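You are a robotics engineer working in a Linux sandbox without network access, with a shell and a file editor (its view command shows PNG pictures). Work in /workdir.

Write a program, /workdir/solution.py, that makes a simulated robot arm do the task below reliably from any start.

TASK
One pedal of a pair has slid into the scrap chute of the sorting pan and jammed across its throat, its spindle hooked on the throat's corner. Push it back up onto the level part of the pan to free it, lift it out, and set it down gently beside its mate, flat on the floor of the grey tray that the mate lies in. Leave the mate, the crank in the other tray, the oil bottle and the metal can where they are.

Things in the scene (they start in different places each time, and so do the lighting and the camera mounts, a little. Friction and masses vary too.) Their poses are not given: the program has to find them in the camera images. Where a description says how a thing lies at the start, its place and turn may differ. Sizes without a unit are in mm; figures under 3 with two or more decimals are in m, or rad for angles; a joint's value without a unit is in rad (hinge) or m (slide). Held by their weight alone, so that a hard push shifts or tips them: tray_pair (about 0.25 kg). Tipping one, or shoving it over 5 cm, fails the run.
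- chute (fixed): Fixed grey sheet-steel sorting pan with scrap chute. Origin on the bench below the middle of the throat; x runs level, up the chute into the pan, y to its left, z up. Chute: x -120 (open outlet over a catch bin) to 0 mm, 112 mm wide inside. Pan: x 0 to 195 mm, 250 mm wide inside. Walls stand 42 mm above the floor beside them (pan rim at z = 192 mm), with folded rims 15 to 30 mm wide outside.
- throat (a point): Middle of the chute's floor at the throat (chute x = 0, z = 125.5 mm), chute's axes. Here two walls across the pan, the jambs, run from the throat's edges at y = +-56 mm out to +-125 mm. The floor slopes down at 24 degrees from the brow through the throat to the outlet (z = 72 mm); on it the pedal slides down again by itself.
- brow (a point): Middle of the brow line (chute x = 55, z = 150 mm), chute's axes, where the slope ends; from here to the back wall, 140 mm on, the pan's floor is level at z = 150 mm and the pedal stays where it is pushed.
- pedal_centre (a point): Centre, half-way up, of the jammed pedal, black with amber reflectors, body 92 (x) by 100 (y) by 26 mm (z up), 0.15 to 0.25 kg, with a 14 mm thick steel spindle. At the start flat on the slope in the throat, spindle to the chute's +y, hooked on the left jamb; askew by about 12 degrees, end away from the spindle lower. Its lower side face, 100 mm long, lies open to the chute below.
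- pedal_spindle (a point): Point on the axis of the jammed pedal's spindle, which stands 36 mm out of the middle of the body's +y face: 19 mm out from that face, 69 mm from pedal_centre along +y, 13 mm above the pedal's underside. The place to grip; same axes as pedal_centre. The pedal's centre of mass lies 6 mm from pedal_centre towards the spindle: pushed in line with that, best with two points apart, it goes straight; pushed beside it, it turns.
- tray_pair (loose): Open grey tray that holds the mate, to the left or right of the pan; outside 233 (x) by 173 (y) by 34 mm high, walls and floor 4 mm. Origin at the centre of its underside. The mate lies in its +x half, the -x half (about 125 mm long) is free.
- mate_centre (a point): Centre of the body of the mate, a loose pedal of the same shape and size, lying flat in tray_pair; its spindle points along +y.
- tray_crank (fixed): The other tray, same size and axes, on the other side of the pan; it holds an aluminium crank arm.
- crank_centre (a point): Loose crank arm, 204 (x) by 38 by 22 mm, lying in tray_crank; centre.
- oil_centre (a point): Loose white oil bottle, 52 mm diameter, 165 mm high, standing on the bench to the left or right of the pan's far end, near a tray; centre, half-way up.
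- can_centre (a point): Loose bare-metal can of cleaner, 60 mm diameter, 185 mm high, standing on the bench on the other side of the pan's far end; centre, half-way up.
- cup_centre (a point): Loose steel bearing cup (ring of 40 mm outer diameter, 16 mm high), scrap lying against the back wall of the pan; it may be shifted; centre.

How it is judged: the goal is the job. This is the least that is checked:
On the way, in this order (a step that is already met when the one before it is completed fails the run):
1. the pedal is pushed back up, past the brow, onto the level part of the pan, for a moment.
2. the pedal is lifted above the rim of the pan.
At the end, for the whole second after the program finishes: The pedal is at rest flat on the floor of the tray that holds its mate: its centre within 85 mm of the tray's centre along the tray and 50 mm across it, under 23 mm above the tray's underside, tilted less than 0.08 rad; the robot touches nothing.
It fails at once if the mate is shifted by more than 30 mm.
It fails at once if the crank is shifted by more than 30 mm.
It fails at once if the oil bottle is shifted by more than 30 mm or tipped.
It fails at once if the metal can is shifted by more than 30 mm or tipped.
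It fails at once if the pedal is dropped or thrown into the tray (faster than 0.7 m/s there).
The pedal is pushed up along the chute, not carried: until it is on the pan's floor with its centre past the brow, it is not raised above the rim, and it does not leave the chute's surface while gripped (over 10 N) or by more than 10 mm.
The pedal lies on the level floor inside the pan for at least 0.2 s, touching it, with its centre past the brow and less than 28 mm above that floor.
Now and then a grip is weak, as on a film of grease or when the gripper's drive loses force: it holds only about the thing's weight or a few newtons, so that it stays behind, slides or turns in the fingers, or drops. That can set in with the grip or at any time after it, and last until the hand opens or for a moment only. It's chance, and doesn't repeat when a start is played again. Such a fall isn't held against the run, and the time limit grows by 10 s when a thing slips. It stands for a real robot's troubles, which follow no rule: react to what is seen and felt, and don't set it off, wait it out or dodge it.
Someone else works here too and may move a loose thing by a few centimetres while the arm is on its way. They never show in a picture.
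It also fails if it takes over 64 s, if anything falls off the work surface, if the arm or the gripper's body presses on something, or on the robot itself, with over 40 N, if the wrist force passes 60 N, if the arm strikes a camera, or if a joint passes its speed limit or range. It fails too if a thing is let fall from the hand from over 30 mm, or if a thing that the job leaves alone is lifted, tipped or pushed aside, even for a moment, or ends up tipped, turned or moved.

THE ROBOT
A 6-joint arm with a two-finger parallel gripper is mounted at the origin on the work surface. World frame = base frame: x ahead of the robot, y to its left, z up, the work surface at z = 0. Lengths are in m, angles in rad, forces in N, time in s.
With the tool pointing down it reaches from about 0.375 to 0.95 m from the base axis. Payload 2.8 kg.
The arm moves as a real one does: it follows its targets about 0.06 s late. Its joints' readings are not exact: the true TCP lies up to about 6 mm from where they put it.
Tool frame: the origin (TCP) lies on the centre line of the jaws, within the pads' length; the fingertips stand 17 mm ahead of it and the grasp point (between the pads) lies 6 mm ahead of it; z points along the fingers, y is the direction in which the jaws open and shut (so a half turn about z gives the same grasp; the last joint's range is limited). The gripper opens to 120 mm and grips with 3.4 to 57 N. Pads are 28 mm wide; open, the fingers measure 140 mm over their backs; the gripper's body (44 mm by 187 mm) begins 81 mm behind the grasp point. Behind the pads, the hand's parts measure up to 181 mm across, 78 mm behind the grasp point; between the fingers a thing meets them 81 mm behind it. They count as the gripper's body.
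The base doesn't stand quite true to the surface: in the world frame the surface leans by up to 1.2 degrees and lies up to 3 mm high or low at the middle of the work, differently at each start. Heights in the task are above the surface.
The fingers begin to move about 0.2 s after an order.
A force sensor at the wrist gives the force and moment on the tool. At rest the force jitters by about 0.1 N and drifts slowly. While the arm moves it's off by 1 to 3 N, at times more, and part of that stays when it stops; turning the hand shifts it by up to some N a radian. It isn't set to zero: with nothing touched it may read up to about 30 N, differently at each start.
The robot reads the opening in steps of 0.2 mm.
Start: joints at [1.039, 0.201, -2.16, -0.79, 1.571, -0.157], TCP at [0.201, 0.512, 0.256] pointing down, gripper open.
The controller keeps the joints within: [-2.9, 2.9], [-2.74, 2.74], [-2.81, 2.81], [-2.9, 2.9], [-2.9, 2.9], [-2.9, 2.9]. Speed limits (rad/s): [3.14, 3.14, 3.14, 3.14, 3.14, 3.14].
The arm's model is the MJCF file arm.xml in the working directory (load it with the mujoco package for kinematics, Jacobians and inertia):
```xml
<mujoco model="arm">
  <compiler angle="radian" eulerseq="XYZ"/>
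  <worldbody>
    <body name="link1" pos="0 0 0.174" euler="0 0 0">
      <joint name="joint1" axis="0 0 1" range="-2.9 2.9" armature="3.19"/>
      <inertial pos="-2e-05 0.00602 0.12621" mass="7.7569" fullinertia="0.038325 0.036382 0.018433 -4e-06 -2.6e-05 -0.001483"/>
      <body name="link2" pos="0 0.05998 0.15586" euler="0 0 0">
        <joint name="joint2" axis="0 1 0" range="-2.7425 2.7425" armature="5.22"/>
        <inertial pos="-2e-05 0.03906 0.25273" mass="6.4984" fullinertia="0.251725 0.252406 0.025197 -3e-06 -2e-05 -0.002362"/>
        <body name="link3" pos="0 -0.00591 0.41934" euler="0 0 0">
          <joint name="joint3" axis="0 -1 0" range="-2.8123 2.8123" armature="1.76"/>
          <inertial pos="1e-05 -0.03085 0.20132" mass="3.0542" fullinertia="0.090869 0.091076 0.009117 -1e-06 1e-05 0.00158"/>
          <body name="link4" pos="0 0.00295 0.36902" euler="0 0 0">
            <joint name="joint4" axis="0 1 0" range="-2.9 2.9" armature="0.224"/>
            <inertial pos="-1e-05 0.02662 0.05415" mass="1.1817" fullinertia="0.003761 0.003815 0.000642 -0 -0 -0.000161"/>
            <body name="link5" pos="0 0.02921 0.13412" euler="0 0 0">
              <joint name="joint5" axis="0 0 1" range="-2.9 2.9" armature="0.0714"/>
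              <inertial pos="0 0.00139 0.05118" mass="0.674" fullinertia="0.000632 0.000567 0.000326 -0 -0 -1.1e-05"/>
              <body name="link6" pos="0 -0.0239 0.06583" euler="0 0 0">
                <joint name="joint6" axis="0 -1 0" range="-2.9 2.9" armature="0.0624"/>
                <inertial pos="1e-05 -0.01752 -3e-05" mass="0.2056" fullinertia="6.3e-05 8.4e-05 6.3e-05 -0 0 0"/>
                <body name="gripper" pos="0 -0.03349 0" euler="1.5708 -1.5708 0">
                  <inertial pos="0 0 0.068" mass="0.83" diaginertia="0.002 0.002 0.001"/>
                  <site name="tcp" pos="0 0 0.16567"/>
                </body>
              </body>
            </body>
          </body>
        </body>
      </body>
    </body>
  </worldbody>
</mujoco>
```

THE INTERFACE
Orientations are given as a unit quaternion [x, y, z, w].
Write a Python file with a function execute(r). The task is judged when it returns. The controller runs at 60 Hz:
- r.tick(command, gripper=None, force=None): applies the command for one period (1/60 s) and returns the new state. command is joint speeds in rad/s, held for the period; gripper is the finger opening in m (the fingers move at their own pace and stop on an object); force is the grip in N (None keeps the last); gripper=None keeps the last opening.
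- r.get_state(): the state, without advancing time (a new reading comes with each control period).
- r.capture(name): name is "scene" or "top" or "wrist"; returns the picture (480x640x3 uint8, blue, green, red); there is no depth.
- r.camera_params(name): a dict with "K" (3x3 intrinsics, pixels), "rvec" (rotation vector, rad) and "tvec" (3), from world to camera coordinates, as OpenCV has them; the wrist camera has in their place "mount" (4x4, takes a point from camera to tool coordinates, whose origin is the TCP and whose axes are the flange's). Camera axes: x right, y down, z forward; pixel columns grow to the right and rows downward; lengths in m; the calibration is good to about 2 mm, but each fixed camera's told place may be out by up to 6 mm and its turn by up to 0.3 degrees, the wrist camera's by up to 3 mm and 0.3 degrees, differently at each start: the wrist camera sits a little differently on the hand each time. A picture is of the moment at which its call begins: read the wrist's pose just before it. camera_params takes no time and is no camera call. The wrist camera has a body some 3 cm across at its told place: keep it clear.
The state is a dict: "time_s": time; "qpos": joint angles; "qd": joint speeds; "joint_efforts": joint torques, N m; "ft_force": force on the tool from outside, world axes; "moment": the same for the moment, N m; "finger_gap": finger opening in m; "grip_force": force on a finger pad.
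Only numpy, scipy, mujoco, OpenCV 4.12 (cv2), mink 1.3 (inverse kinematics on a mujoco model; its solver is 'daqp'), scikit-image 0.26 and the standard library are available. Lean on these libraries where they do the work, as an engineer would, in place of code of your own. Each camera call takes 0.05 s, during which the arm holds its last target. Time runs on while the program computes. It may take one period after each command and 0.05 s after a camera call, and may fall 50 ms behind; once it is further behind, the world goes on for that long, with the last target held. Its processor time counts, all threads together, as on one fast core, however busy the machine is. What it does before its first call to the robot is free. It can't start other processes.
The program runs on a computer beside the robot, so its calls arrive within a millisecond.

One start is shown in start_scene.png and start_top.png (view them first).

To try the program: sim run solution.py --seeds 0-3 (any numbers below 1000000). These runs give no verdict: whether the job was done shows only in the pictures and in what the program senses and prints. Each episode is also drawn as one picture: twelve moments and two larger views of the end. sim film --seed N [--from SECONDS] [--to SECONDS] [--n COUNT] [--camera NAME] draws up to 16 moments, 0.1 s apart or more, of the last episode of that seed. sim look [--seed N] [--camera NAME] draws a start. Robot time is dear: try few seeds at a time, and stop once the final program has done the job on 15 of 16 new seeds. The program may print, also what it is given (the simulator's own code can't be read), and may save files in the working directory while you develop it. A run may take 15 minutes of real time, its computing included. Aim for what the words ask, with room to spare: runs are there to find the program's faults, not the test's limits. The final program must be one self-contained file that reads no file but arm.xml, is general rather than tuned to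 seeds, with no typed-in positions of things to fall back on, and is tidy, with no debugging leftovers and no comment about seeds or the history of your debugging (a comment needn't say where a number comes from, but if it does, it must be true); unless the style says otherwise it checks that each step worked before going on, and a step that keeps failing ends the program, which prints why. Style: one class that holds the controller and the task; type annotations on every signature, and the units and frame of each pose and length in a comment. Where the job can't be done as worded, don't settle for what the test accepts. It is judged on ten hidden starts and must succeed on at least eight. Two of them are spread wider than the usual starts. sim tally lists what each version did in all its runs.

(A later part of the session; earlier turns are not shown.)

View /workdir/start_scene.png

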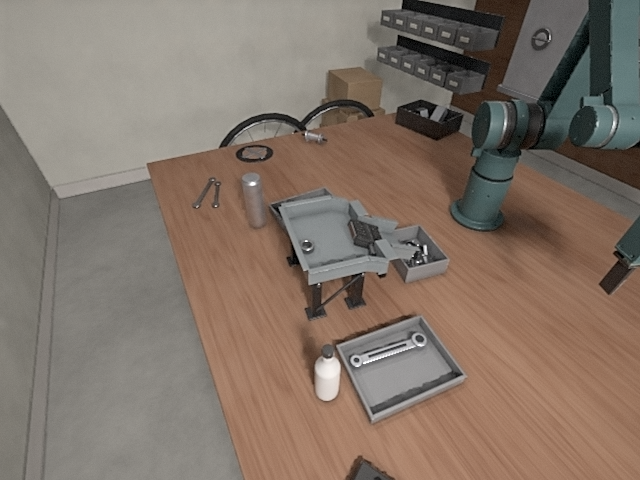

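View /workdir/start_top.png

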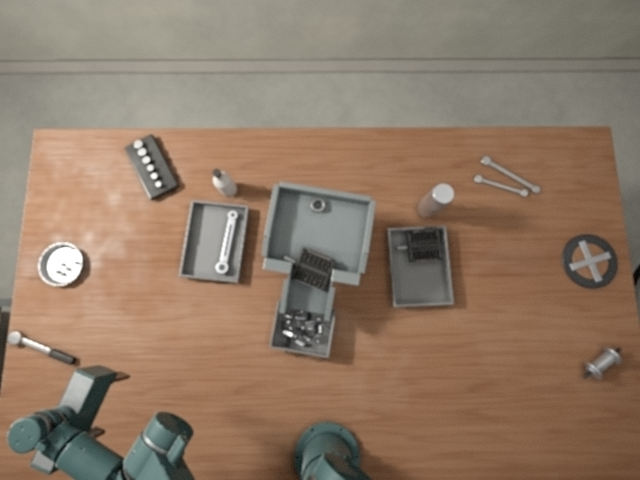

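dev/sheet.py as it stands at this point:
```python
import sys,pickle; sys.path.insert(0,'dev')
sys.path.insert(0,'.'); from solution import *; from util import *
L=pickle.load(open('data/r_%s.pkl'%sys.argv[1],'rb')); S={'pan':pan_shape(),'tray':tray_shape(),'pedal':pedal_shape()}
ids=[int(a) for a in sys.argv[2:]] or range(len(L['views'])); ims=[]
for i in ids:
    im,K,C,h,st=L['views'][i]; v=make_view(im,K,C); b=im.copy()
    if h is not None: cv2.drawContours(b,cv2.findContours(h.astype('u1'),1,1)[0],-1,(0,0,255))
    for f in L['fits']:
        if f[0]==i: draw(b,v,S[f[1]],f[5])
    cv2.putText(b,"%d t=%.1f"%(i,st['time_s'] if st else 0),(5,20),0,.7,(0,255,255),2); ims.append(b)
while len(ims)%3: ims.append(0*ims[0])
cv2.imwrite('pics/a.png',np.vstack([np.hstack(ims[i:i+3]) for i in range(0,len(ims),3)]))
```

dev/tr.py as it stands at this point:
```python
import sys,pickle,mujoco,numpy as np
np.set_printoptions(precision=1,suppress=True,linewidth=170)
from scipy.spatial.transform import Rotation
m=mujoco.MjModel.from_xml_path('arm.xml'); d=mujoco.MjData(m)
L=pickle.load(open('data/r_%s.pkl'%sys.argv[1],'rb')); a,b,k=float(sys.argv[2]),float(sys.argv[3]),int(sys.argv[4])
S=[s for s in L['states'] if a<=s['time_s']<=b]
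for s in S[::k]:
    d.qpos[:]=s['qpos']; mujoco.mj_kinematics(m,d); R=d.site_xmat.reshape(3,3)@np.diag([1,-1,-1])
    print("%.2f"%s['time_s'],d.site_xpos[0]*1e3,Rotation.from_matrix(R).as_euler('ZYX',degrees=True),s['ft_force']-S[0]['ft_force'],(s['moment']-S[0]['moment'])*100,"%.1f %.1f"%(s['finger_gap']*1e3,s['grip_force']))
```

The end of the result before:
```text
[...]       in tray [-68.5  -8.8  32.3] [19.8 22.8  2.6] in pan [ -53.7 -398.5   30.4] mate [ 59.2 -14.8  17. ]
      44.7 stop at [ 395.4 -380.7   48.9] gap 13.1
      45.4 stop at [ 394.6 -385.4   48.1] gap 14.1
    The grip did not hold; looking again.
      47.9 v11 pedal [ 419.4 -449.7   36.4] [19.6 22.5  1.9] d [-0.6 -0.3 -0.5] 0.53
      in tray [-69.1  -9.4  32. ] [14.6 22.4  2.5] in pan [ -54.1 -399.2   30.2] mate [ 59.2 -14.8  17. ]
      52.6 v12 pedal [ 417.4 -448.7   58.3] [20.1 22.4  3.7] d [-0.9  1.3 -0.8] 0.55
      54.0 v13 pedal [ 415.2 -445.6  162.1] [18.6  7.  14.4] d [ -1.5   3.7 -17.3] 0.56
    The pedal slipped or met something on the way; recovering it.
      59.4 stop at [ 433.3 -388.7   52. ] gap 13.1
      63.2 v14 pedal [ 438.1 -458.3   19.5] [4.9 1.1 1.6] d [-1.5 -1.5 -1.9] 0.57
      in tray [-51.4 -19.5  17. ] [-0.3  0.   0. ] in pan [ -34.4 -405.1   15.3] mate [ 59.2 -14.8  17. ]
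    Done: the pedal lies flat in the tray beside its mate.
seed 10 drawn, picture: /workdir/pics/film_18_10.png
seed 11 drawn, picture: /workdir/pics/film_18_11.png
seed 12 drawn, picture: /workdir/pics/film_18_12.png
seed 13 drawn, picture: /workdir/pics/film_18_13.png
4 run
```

```bash
cd /workdir; python dev/sheet.py 28928 7 8 9 10 12 13; cp pics/a.png pics/b.png;  python dev/sheet.py 49932 6 7 8 9 11 13; cp pics/a.png pics/c.png; python dev/tr.py 28928 36.6 37.9 4; python dev/tr.py 28928 44.2 45.6 4;python dev/tr.py 28928 52.6 54 4;  sim film --seed 10 --from 21.8 --to 23.3 --n 12
```

View /workdir/pics/b.png

View /workdir/pics/c.png

```text
36.60 [ 397.6 -382.    49.3] [-65.4   1.1 -19.1] [0. 0. 0.] [0. 0. 0.] 18.0 0.0
36.67 [ 397.7 -382.    49.2] [-65.4   1.1 -19.1] [ 0.5  0.2 -0.6] [  3.3 -11.1   2.4] 13.1 55.0
36.73 [ 397.7 -382.1   49.3] [-65.4   1.1 -19.1] [-0.   0.3 -1. ] [14.1 -8.4  0.2] 13.1 54.9
36.80 [ 397.7 -382.1   49.3] [-65.4   1.1 -19.1] [ 0.5  0.7 -0.9] [18.7 -8.4 -1.8] 13.1 54.9
36.87 [ 397.6 -382.2   48.9] [-65.4   1.1 -19.2] [0.5 1.1 1.1] [12.2 -6.9 -1.5] 13.1 54.9
36.93 [ 397.6 -382.3   48.6] [-65.4   1.1 -19.2] [0.5 1.8 3.4] [12.5  6.4 -4.7] 13.1 55.0
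37.00 [ 397.6 -382.4   48.4] [-65.4   1.1 -19.2] [0.6 2.1 5.6] [15.  16.7 -7.6] 13.1 55.0
37.07 [ 397.5 -382.4   48.3] [-65.4   1.1 -19.2] [0.5 2.4 7.3] [16.5 26.4 -8.9] 13.1 55.0
37.13 [ 397.5 -382.4   48.3] [-65.4   1.1 -19.2] [0.5 2.4 6.9] [14.2 26.2 -9.1] 13.1 55.0
37.20 [ 397.5 -382.4   48.3] [-65.4   1.1 -19.2] [0.6 2.5 6.9] [16.  26.  -9.2] 13.1 55.0
37.27 [ 397.5 -382.4   48.3] [-65.4   1.1 -19.2] [0.4 2.3 7.2] [15.7 25.1 -7.7] 13.1 55.0
37.33 [ 397.5 -382.4   48.3] [-65.4   1.1 -19.2] [1.2 1.4 6.1] [-3.6  4.4  0.8] 13.1 55.0
37.40 [ 396.7 -381.7   49.2] [-65.4   1.3 -19.3] [ 0.9 -1.2 -0.2] [-12.9 -26.7  10.7] 13.1 55.0
37.47 [ 395.6 -380.1   51.8] [-65.4   1.8 -19.4] [-0.8  0.3 -4.8] [ 34.3 -10.3  -4.4] 13.1 55.0
37.53 [ 397.6 -382.4   57.7] [-65.4   1.3 -19.2] [0.5 0.5 2.8] [ 4.3 -2.   0.6] 13.1 54.9
37.60 [ 397.6 -382.9   54.7] [-65.4   1.1 -19.2] [-0.5 -0.5  1.2] [-7.7 -6.3  4.7] 13.1 54.9
37.67 [ 395.4 -380.7   49.1] [-65.5   1.6 -19.4] [-1.1  2.5  1.2] [ 10.1  26.8 -12.9] 13.1 55.0
37.73 [ 396.5 -382.7   50. ] [-65.5   1.3 -19.2] [ 0.8 -1.  -0.2] [-10.4 -16.2   4.8] 13.7 9.0
37.80 [ 396.2 -382.6   49.5] [-65.5   1.3 -19.2] [0.1 0.6 0.8] [ 4.3  1.3 -0.9] 13.7 9.0
37.87 [ 396.3 -382.7   49.3] [-65.5   1.3 -19.2] [0.1 0.7 1.8] [ 5.4 -1.1 -1.1] 13.7 9.0
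44.21 [ 394.2 -387.9   48.4] [-65.8   1.3 -23.4] [0. 0. 0.] [0. 0. 0.] 13.1 58.0
44.27 [ 394.3 -387.9   48.4] [-65.8   1.3 -23.4] [-0.8 -0.2  1.2] [-8.9 23.  -1.5] 13.1 57.9
44.34 [ 394.5 -387.6   48.4] [-65.8   1.3 -23.3] [-1.6  0.4  2.3] [ 0.4 43.7 -5.2] 13.1 58.1
44.41 [ 394.6 -387.6   48.4] [-65.9   1.3 -23.2] [-1.7  0.4  3.2] [ 0.5 61.6 -8. ] 13.3 58.1
44.48 [ 394.7 -387.5   48.4] [-65.9   1.3 -23.2] [-2.   0.7  4.2] [  2.5  77.3 -11.8] 13.3 58.2
44.54 [ 394.7 -387.4   48.3] [-65.9   1.4 -23.2] [-0.6 -0.7  5.1] [-25.1  63.8   4.1] 13.3 58.7
44.61 [ 395.2 -386.1   48.5] [-66.    1.6 -22.9] [ 2.5 -3.2 -0.3] [-38.2 -59.1  23.9] 13.1 58.4
44.67 [ 395.7 -381.8   48.8] [-66.    2.3 -22.4] [ 5.   0.7 -9.2] [  38.7 -203.6    8. ] 13.1 57.6
44.74 [ 394.  -378.3   49.4] [-66.1   2.9 -22.2] [  2.    5.1 -18.2] [ 125.1 -233.7  -29.7] 13.1 55.1
44.81 [ 394.  -379.8   48.5] [-66.    2.6 -22.5] [1.4 9.5 5.7] [178.5   6.8 -78.1] 13.1 61.5
44.88 [ 394.  -381.4   48.3] [-66.    2.3 -22.7] [ 0.8 10.6  7.3] [179.7  34.2 -83.1] 13.1 62.0
44.94 [ 394.  -381.8   48.3] [-66.    2.2 -22.7] [ 0.7 10.   5.6] [173.6  23.  -80.3] 13.9 15.7
45.01 [ 393.9 -382.2   48.3] [-66.    2.1 -22.8] [ 1.3 10.2  6.3] [177.   23.3 -82. ] 13.9 15.8
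45.08 [ 394.  -382.8   48.3] [-66.    2.  -22.9] [ 1.3 10.1  5.8] [173.2  31.  -81.6] 13.9 15.3
45.14 [ 394.1 -383.6   48.3] [-66.    1.9 -22.9] [0.7 9.3 5.3] [165.4  34.5 -78.9] 13.9 14.9
45.21 [ 394.3 -384.1   48.3] [-65.9   1.8 -23. ] [0.  9.7 5.9] [163.6  48.  -80. ] 13.9 14.8
45.27 [ 394.4 -384.6   48.3] [-65.9   1.7 -23. ] [-0.2 10.   7.9] [166.3  68.9 -85. ] 13.9 15.4
45.34 [ 394.5 -385.1   48.2] [-65.9   1.6 -23.1] [-0.2 11.2 11.9] [176.6 111.4 -95.7] 13.9 16.9
45.41 [ 394.6 -385.6   48.1] [-65.9   1.5 -23.1] [-0.4 12.7 16.5] [ 184.6  153.5 -105.3] 14.1 18.4
45.48 [ 394.6 -385.6   48.1] [-65.9   1.5 -23.1] [ 0.1 11.8 15.6] [178.3 136.9 -99.9] 14.1 18.1
45.54 [ 394.6 -385.6   48.1] [-65.9   1.5 -23.2] [ 0.1 11.6 16. ] [175.2 138.2 -98.9] 14.1 18.1
52.61 [ 399.1 -382.7   67.7] [-71.1   1.7 -22.6] [0. 0. 0.] [0. 0. 0.] 13.1 54.9
52.85 [ 399.  -382.7   67.7] [-71.1   1.7 -22.6] [ 0.   0.3 -0. ] [ 0.6 -1.7 -0.1] 13.1 54.9
52.92 [ 399.  -382.8   67.8] [-71.1   1.7 -22.6] [-0.2  0.1 -0.1] [-0.5 -1.2  0.3] 13.1 54.9
52.98 [ 399.  -382.7   67.7] [-71.1   1.7 -22.6] [-0.2  0.1 -0.1] [ 1.6 -1.9  0. ] 13.1 54.9
53.05 [ 399.  -382.8   67.8] [-71.1   1.7 -22.6] [-0.2  0.2 -0. ] [ 0.6 -1.5  0.6] 13.1 54.9
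53.12 [ 399.  -382.7   67.8] [-71.1   1.7 -22.6] [ 0.4 -0.2 -0.1] [-6.1 -5.1  3.2] 13.1 54.9
53.18 [ 398.  -380.4   69.1] [-71.    2.1 -22. ] [-0.5  0.6 -2.4] [14.2 -8.  -2.8] 13.1 54.9
53.25 [ 398.  -380.4   78.6] [-71.    2.  -20.8] [-0.4  0.9 -3.4] [ 8.9  0.3 -1.7] 13.1 54.9
53.32 [ 399.5 -382.7   93.9] [-71.    1.4 -19.1] [ 0.5 -1.6  0.1] [-5.4  1.8  3.6] 13.1 54.9
53.38 [ 400.1 -383.8  109.4] [-71.    1.  -17.4] [ 1.4 -0.5 -0.1] [-2.7  8.5  3. ] 13.1 54.9
53.45 [ 399.8 -383.6  123.4] [-71.1   0.9 -15.7] [-1.2 -1.5 -0.6] [-0.5 14.2  1.6] 13.1 54.9
53.52 [ 399.3 -383.3  136.9] [-71.1   0.9 -14.1] [-0.8  0.   0.5] [-0.7 17.   2.3] 13.1 54.9
53.58 [ 399.1 -383.   150.3] [-71.1   0.8 -12.4] [-1.5 -0.9  1.6] [-1.4 20.9  1.7] 13.1 54.9
53.65 [ 399.1 -383.   163.9] [-71.1   0.6 -10.7] [-1.5  0.3  2.1] [-12.5  23.3   2.5] 13.3 30.8
53.72 [ 399.  -382.9  177.2] [-71.1   0.6  -9.1] [-0.9  1.1  1.3] [20.2 25.   2.1] 13.1 55.0
53.78 [ 399.3 -384.   187.7] [-71.1   0.2  -8. ] [-0.9  0.5  2.5] [-5.6 34.4  2.8] 13.1 55.0
53.85 [ 399.9 -384.2  190.1] [-71.1   0.1  -7.7] [ 0.6 -0.8  2.6] [-19.5  21.3   5.4] 13.1 55.0
53.92 [ 398.  -381.2  186.3] [-71.1   0.8  -7.8] [-1.6  1.3 -2.4] [15.4 38.9  0.3] 13.1 55.0
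picture: /workdir/pics/part_2_10.png
```

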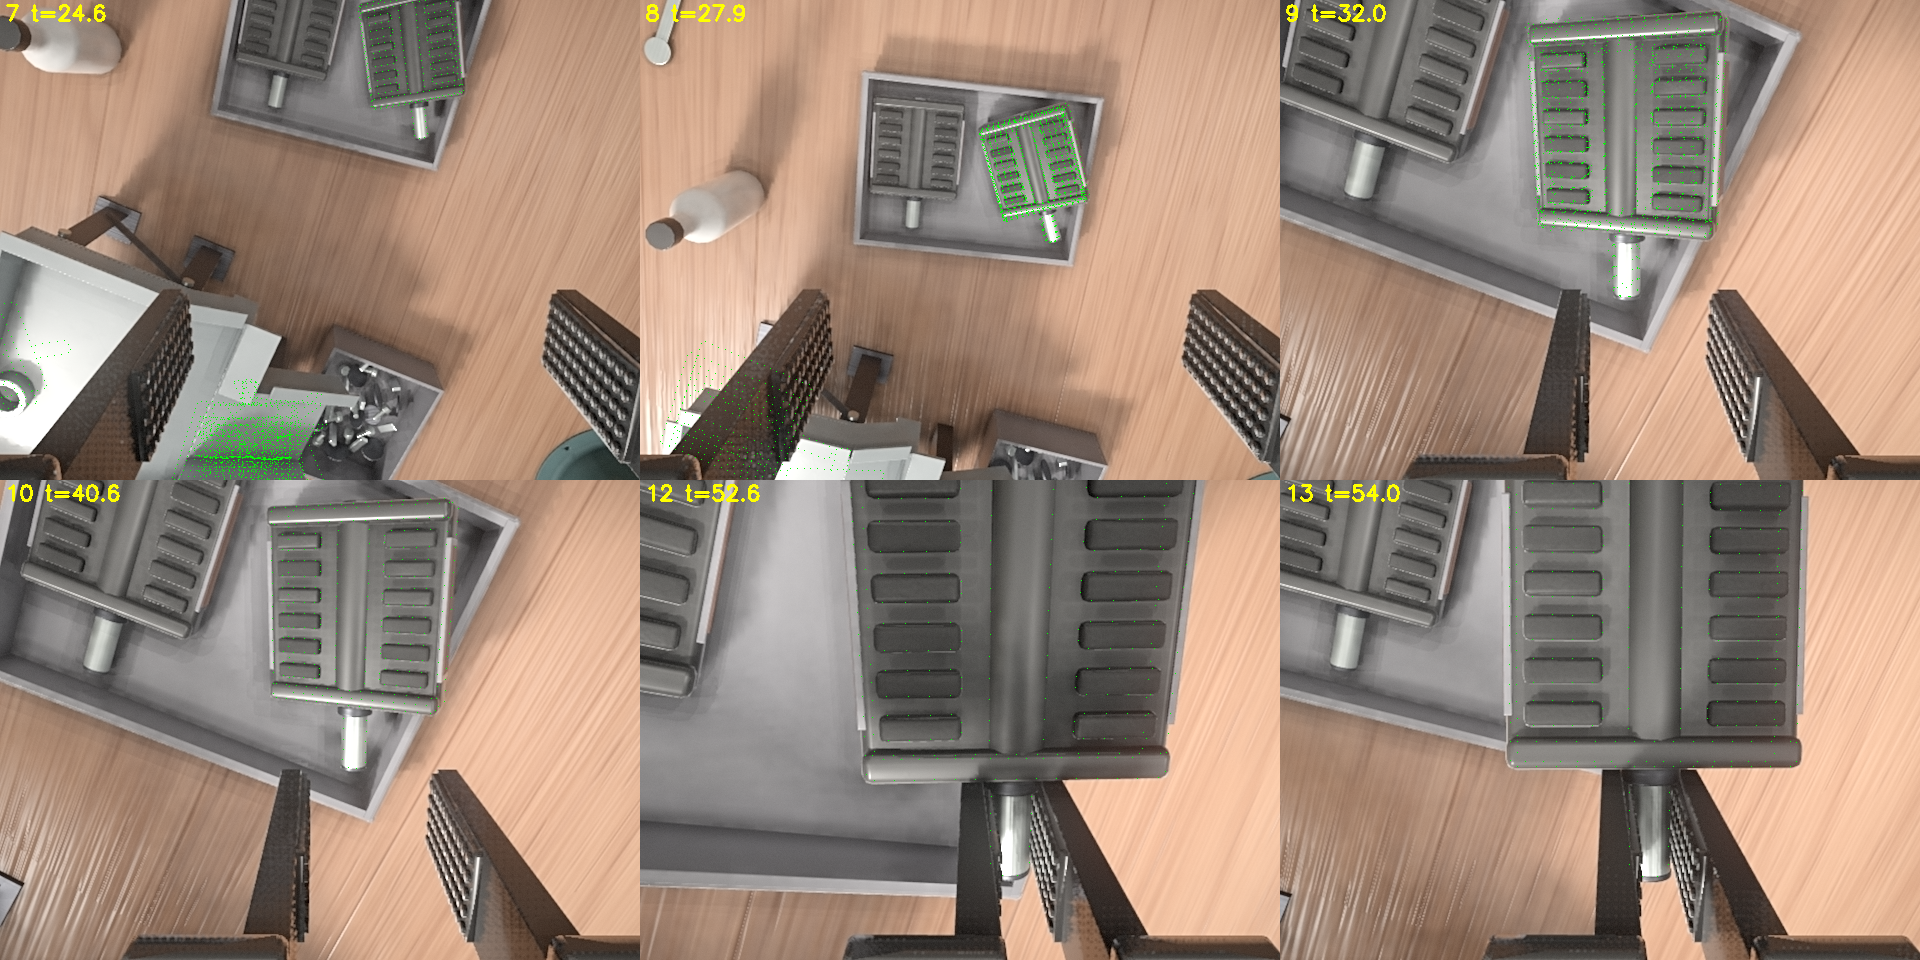

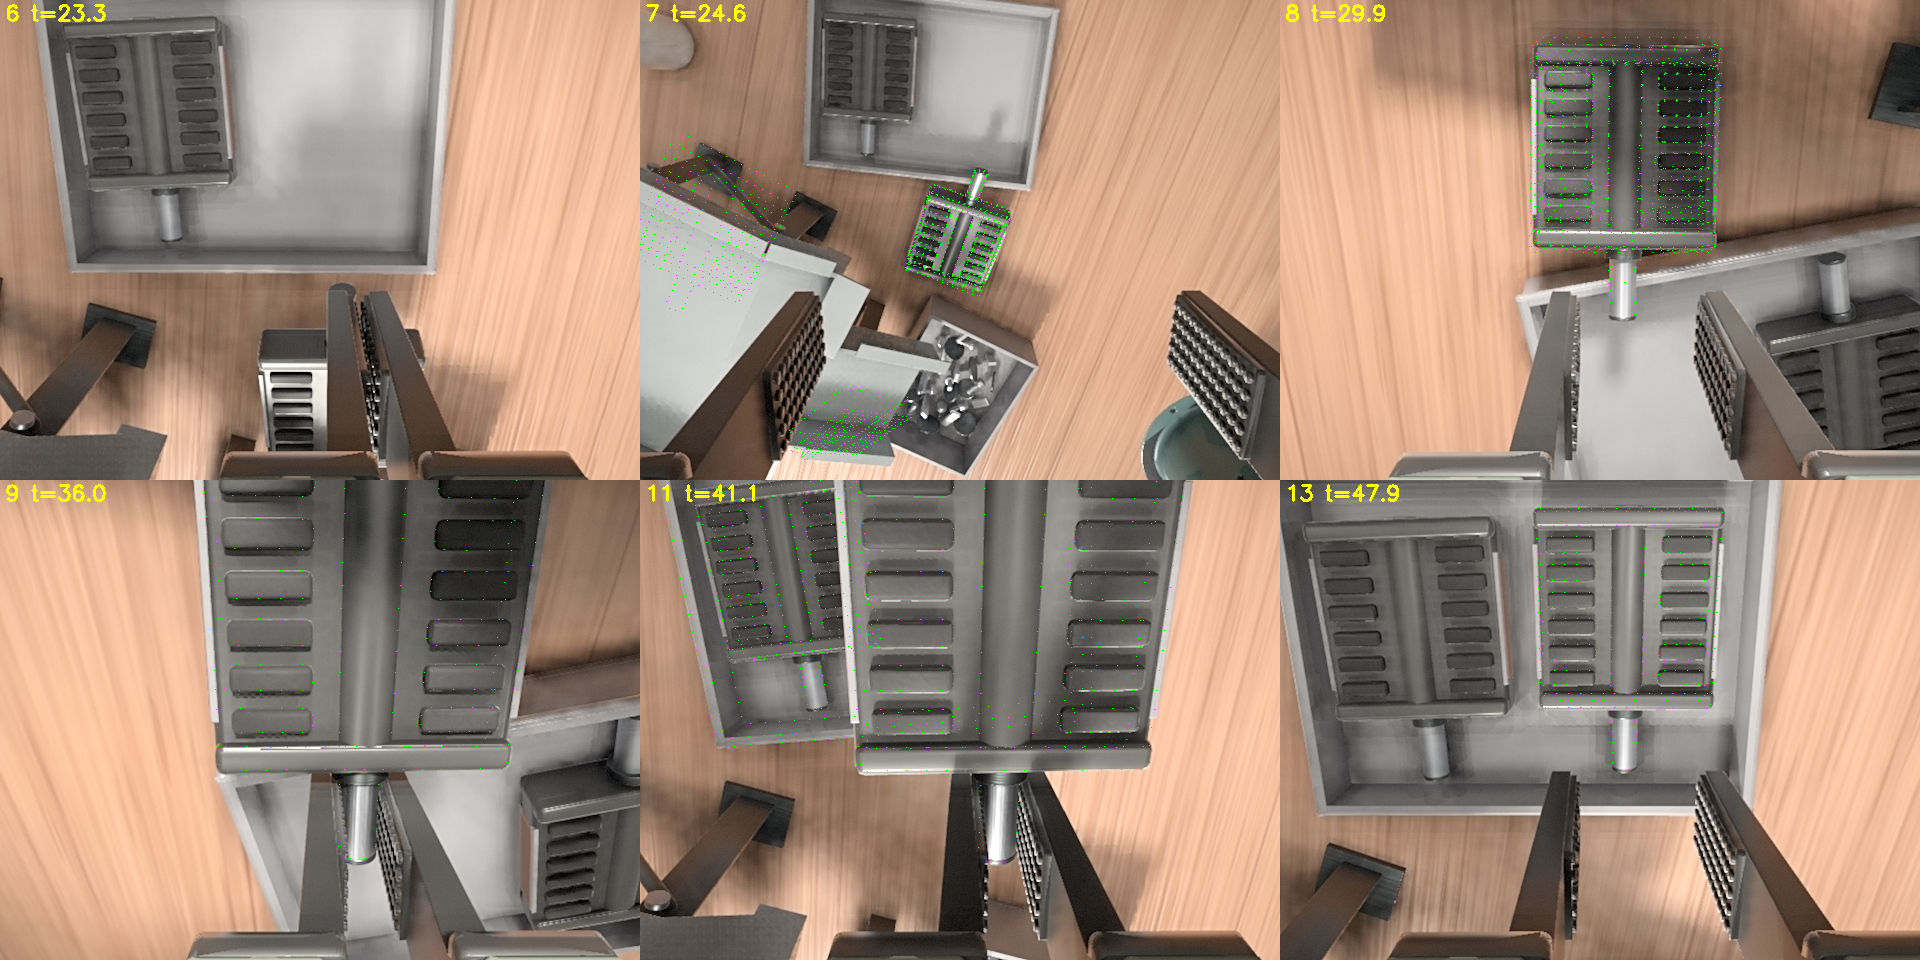

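```bash
cd /workdir; python dev/tr.py 28928 53.58 53.75 1; python dev/tr.py 31163 20.5 20.68 1; python - <<'E'
import pickle,glob,numpy as np
for f in sorted(glob.glob('data/r_*.pkl')):
    S=pickle.load(open(f,'rb'))['states']; g=np.array([s['grip_force'] for s in S]); t=np.array([s['time_s'] for s in S]); gap=np.array([s['finger_gap'] for s in S])
    ev=[i for i in range(1,len(g)-8) if g[i-1]>50 and g[i]<50]
    print(f,[(round(t[i],1),np.round(g[i:i+8:2]).tolist(),round(gap[i+7]*1e3)) for i in ev if gap[i+7]<.016])
E
```

```text
53.58 [ 399.1 -383.   150.3] [-71.1   0.8 -12.4] [0. 0. 0.] [0. 0. 0.] 13.1 54.9
53.60 [ 399.1 -383.   153.7] [-71.1   0.8 -12. ] [0.4 0.3 0.4] [-0.2  0.1  0.4] 13.1 54.9
53.62 [ 399. -383.  157.] [-71.1   0.7 -11.6] [-0.3  1.2  0.6] [0.3 1.3 0.1] 13.1 54.9
53.63 [ 399.1 -382.9  160.4] [-71.1   0.7 -11.1] [-0.1  1.3  1.2] [-3.2 -8.2 11.4] 13.1 55.0
53.65 [ 399.1 -383.   163.9] [-71.1   0.6 -10.7] [0.  1.1 0.5] [-11.1   2.4   0.7] 13.3 30.8
53.67 [ 399.1 -383.2  167.4] [-71.1   0.6 -10.3] [0.5 0.5 1.5] [-17.8   6.6   2.3] 13.5 20.8
53.68 [ 399.2 -383.3  171. ] [-71.1   0.5  -9.9] [0.6 0.3 2.1] [-14.7  -2.    3.4] 13.7 17.1
53.70 [ 399.2 -383.2  174.2] [-71.1   0.5  -9.5] [-0.2 -0.1 -2. ] [25.  19.  -4.8] 13.1 55.0
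53.72 [ 399.  -382.9  177.2] [-71.1   0.6  -9.1] [ 0.6  1.9 -0.3] [21.6  4.1  0.4] 13.1 55.0
53.73 [ 398.7 -382.9  180.1] [-71.1   0.5  -8.8] [-0.8  1.2  0.2] [ 2.6 12.5  0.8] 13.1 55.0
53.75 [ 398.7 -383.1  182.9] [-71.1   0.4  -8.5] [-0.8  1.2 -0.5] [ 4.8 25.9 -2.3] 13.1 55.0
20.50 [663.9 133.5 201.1] [-98.7   0.6   0.3] [0. 0. 0.] [0. 0. 0.] 13.1 54.9
20.52 [663.4 133.4 200.8] [-98.7   0.5   0.1] [ 0.5  0.1 -0.4] [ 3.4 -4.2 -0. ] 13.1 54.9
20.53 [662.6 133.2 200.8] [-98.7   0.5  -0.1] [-0.2  0.1 -1.5] [ 5.4  0.7 -0.4] 13.1 54.9
20.55 [661.7 133.  201.3] [-98.7   0.4  -0.3] [-0.6 -0.3 -3.1] [ 1.5  9.4 -1.9] 13.1 54.9
20.57 [661.1 132.7 202.5] [-98.7   0.3  -0.5] [-1.5 -1.  -2.3] [-13.4  15.7   2.9] 13.3 41.2
20.58 [660.9 132.5 204.5] [-98.7   0.2  -0.5] [-1.1 -1.8 -1.9] [-19.4  16.6  -1.2] 13.5 25.8
20.60 [661.  132.5 207.4] [-98.7   0.2  -0.5] [-0.2 -0.7 -0.7] [-13.4  21.   -3.3] 13.5 20.6
20.62 [661.3 132.7 210.7] [-98.7   0.2  -0.5] [ 0.3 -3.1 -4.6] [14.7 -4.2  1.5] 13.1 55.0
20.63 [661.7 133.2 214.3] [-98.7   0.4  -0.5] [-0.6  1.3 -2.5] [55.  11.8 -4.1] 13.1 55.0
20.65 [662.2 132.9 218.2] [-98.7   0.2  -0.4] [-0.1 -0.2 -1. ] [ 3.7  9.1 -1. ] 13.1 55.0
20.67 [662.9 132.5 222.4] [-98.7   0.1  -0.3] [ 0.3 -0.5 -0.1] [-18.1   6.4  -0.4] 13.1 55.0
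data/r_04840.pkl []
data/r_28236.pkl [(np.float64(16.8), [31.0, 11.0, 7.0, 7.0], 14)]
data/r_28928.pkl [(np.float64(37.7), [9.0, 9.0, 9.0, 9.0], 14), (np.float64(44.9), [16.0, 16.0, 16.0, 16.0], 14), (np.float64(53.6), [31.0, 17.0, 55.0, 55.0], 13), (np.float64(59.6), [9.0, 9.0, 9.0, 9.0], 14)]
data/r_31163.pkl [(np.float64(20.6), [41.0, 21.0, 55.0, 55.0], 13), (np.float64(22.1), [3.0, 3.0, 3.0, 3.0], 14), (np.float64(28.0), [13.0, 14.0, 14.0, 14.0], 14)]
data/r_36700.pkl [(np.float64(37.6), [31.0, 55.0, 9.0, 9.0], 14), (np.float64(37.8), [9.0, 9.0, 9.0, 9.0], 14)]
data/r_49932.pkl [(np.float64(23.0), [3.0, 3.0, 3.0, 3.0], 14)]
data/r_50537.pkl [(np.float64(17.0), [31.0, 10.0, 5.0, 5.0], 14), (np.float64(23.5), [31.0, 11.0, 8.0, 7.0], 14)]
data/r_53092.pkl []
data/r_53959.pkl [(np.float64(25.0), [3.0, 3.0, 3.0, 3.0], 14)]
data/r_62748.pkl [(np.float64(17.7), [41.0, 14.0, 10.0, 9.0], 14)]
data/r_70864.pkl []
data/r_72737.pkl []
data/r_80066.pkl []
data/r_91364.pkl [(np.float64(18.1), [3.0, 3.0, 3.0, 3.0], 14)]
```

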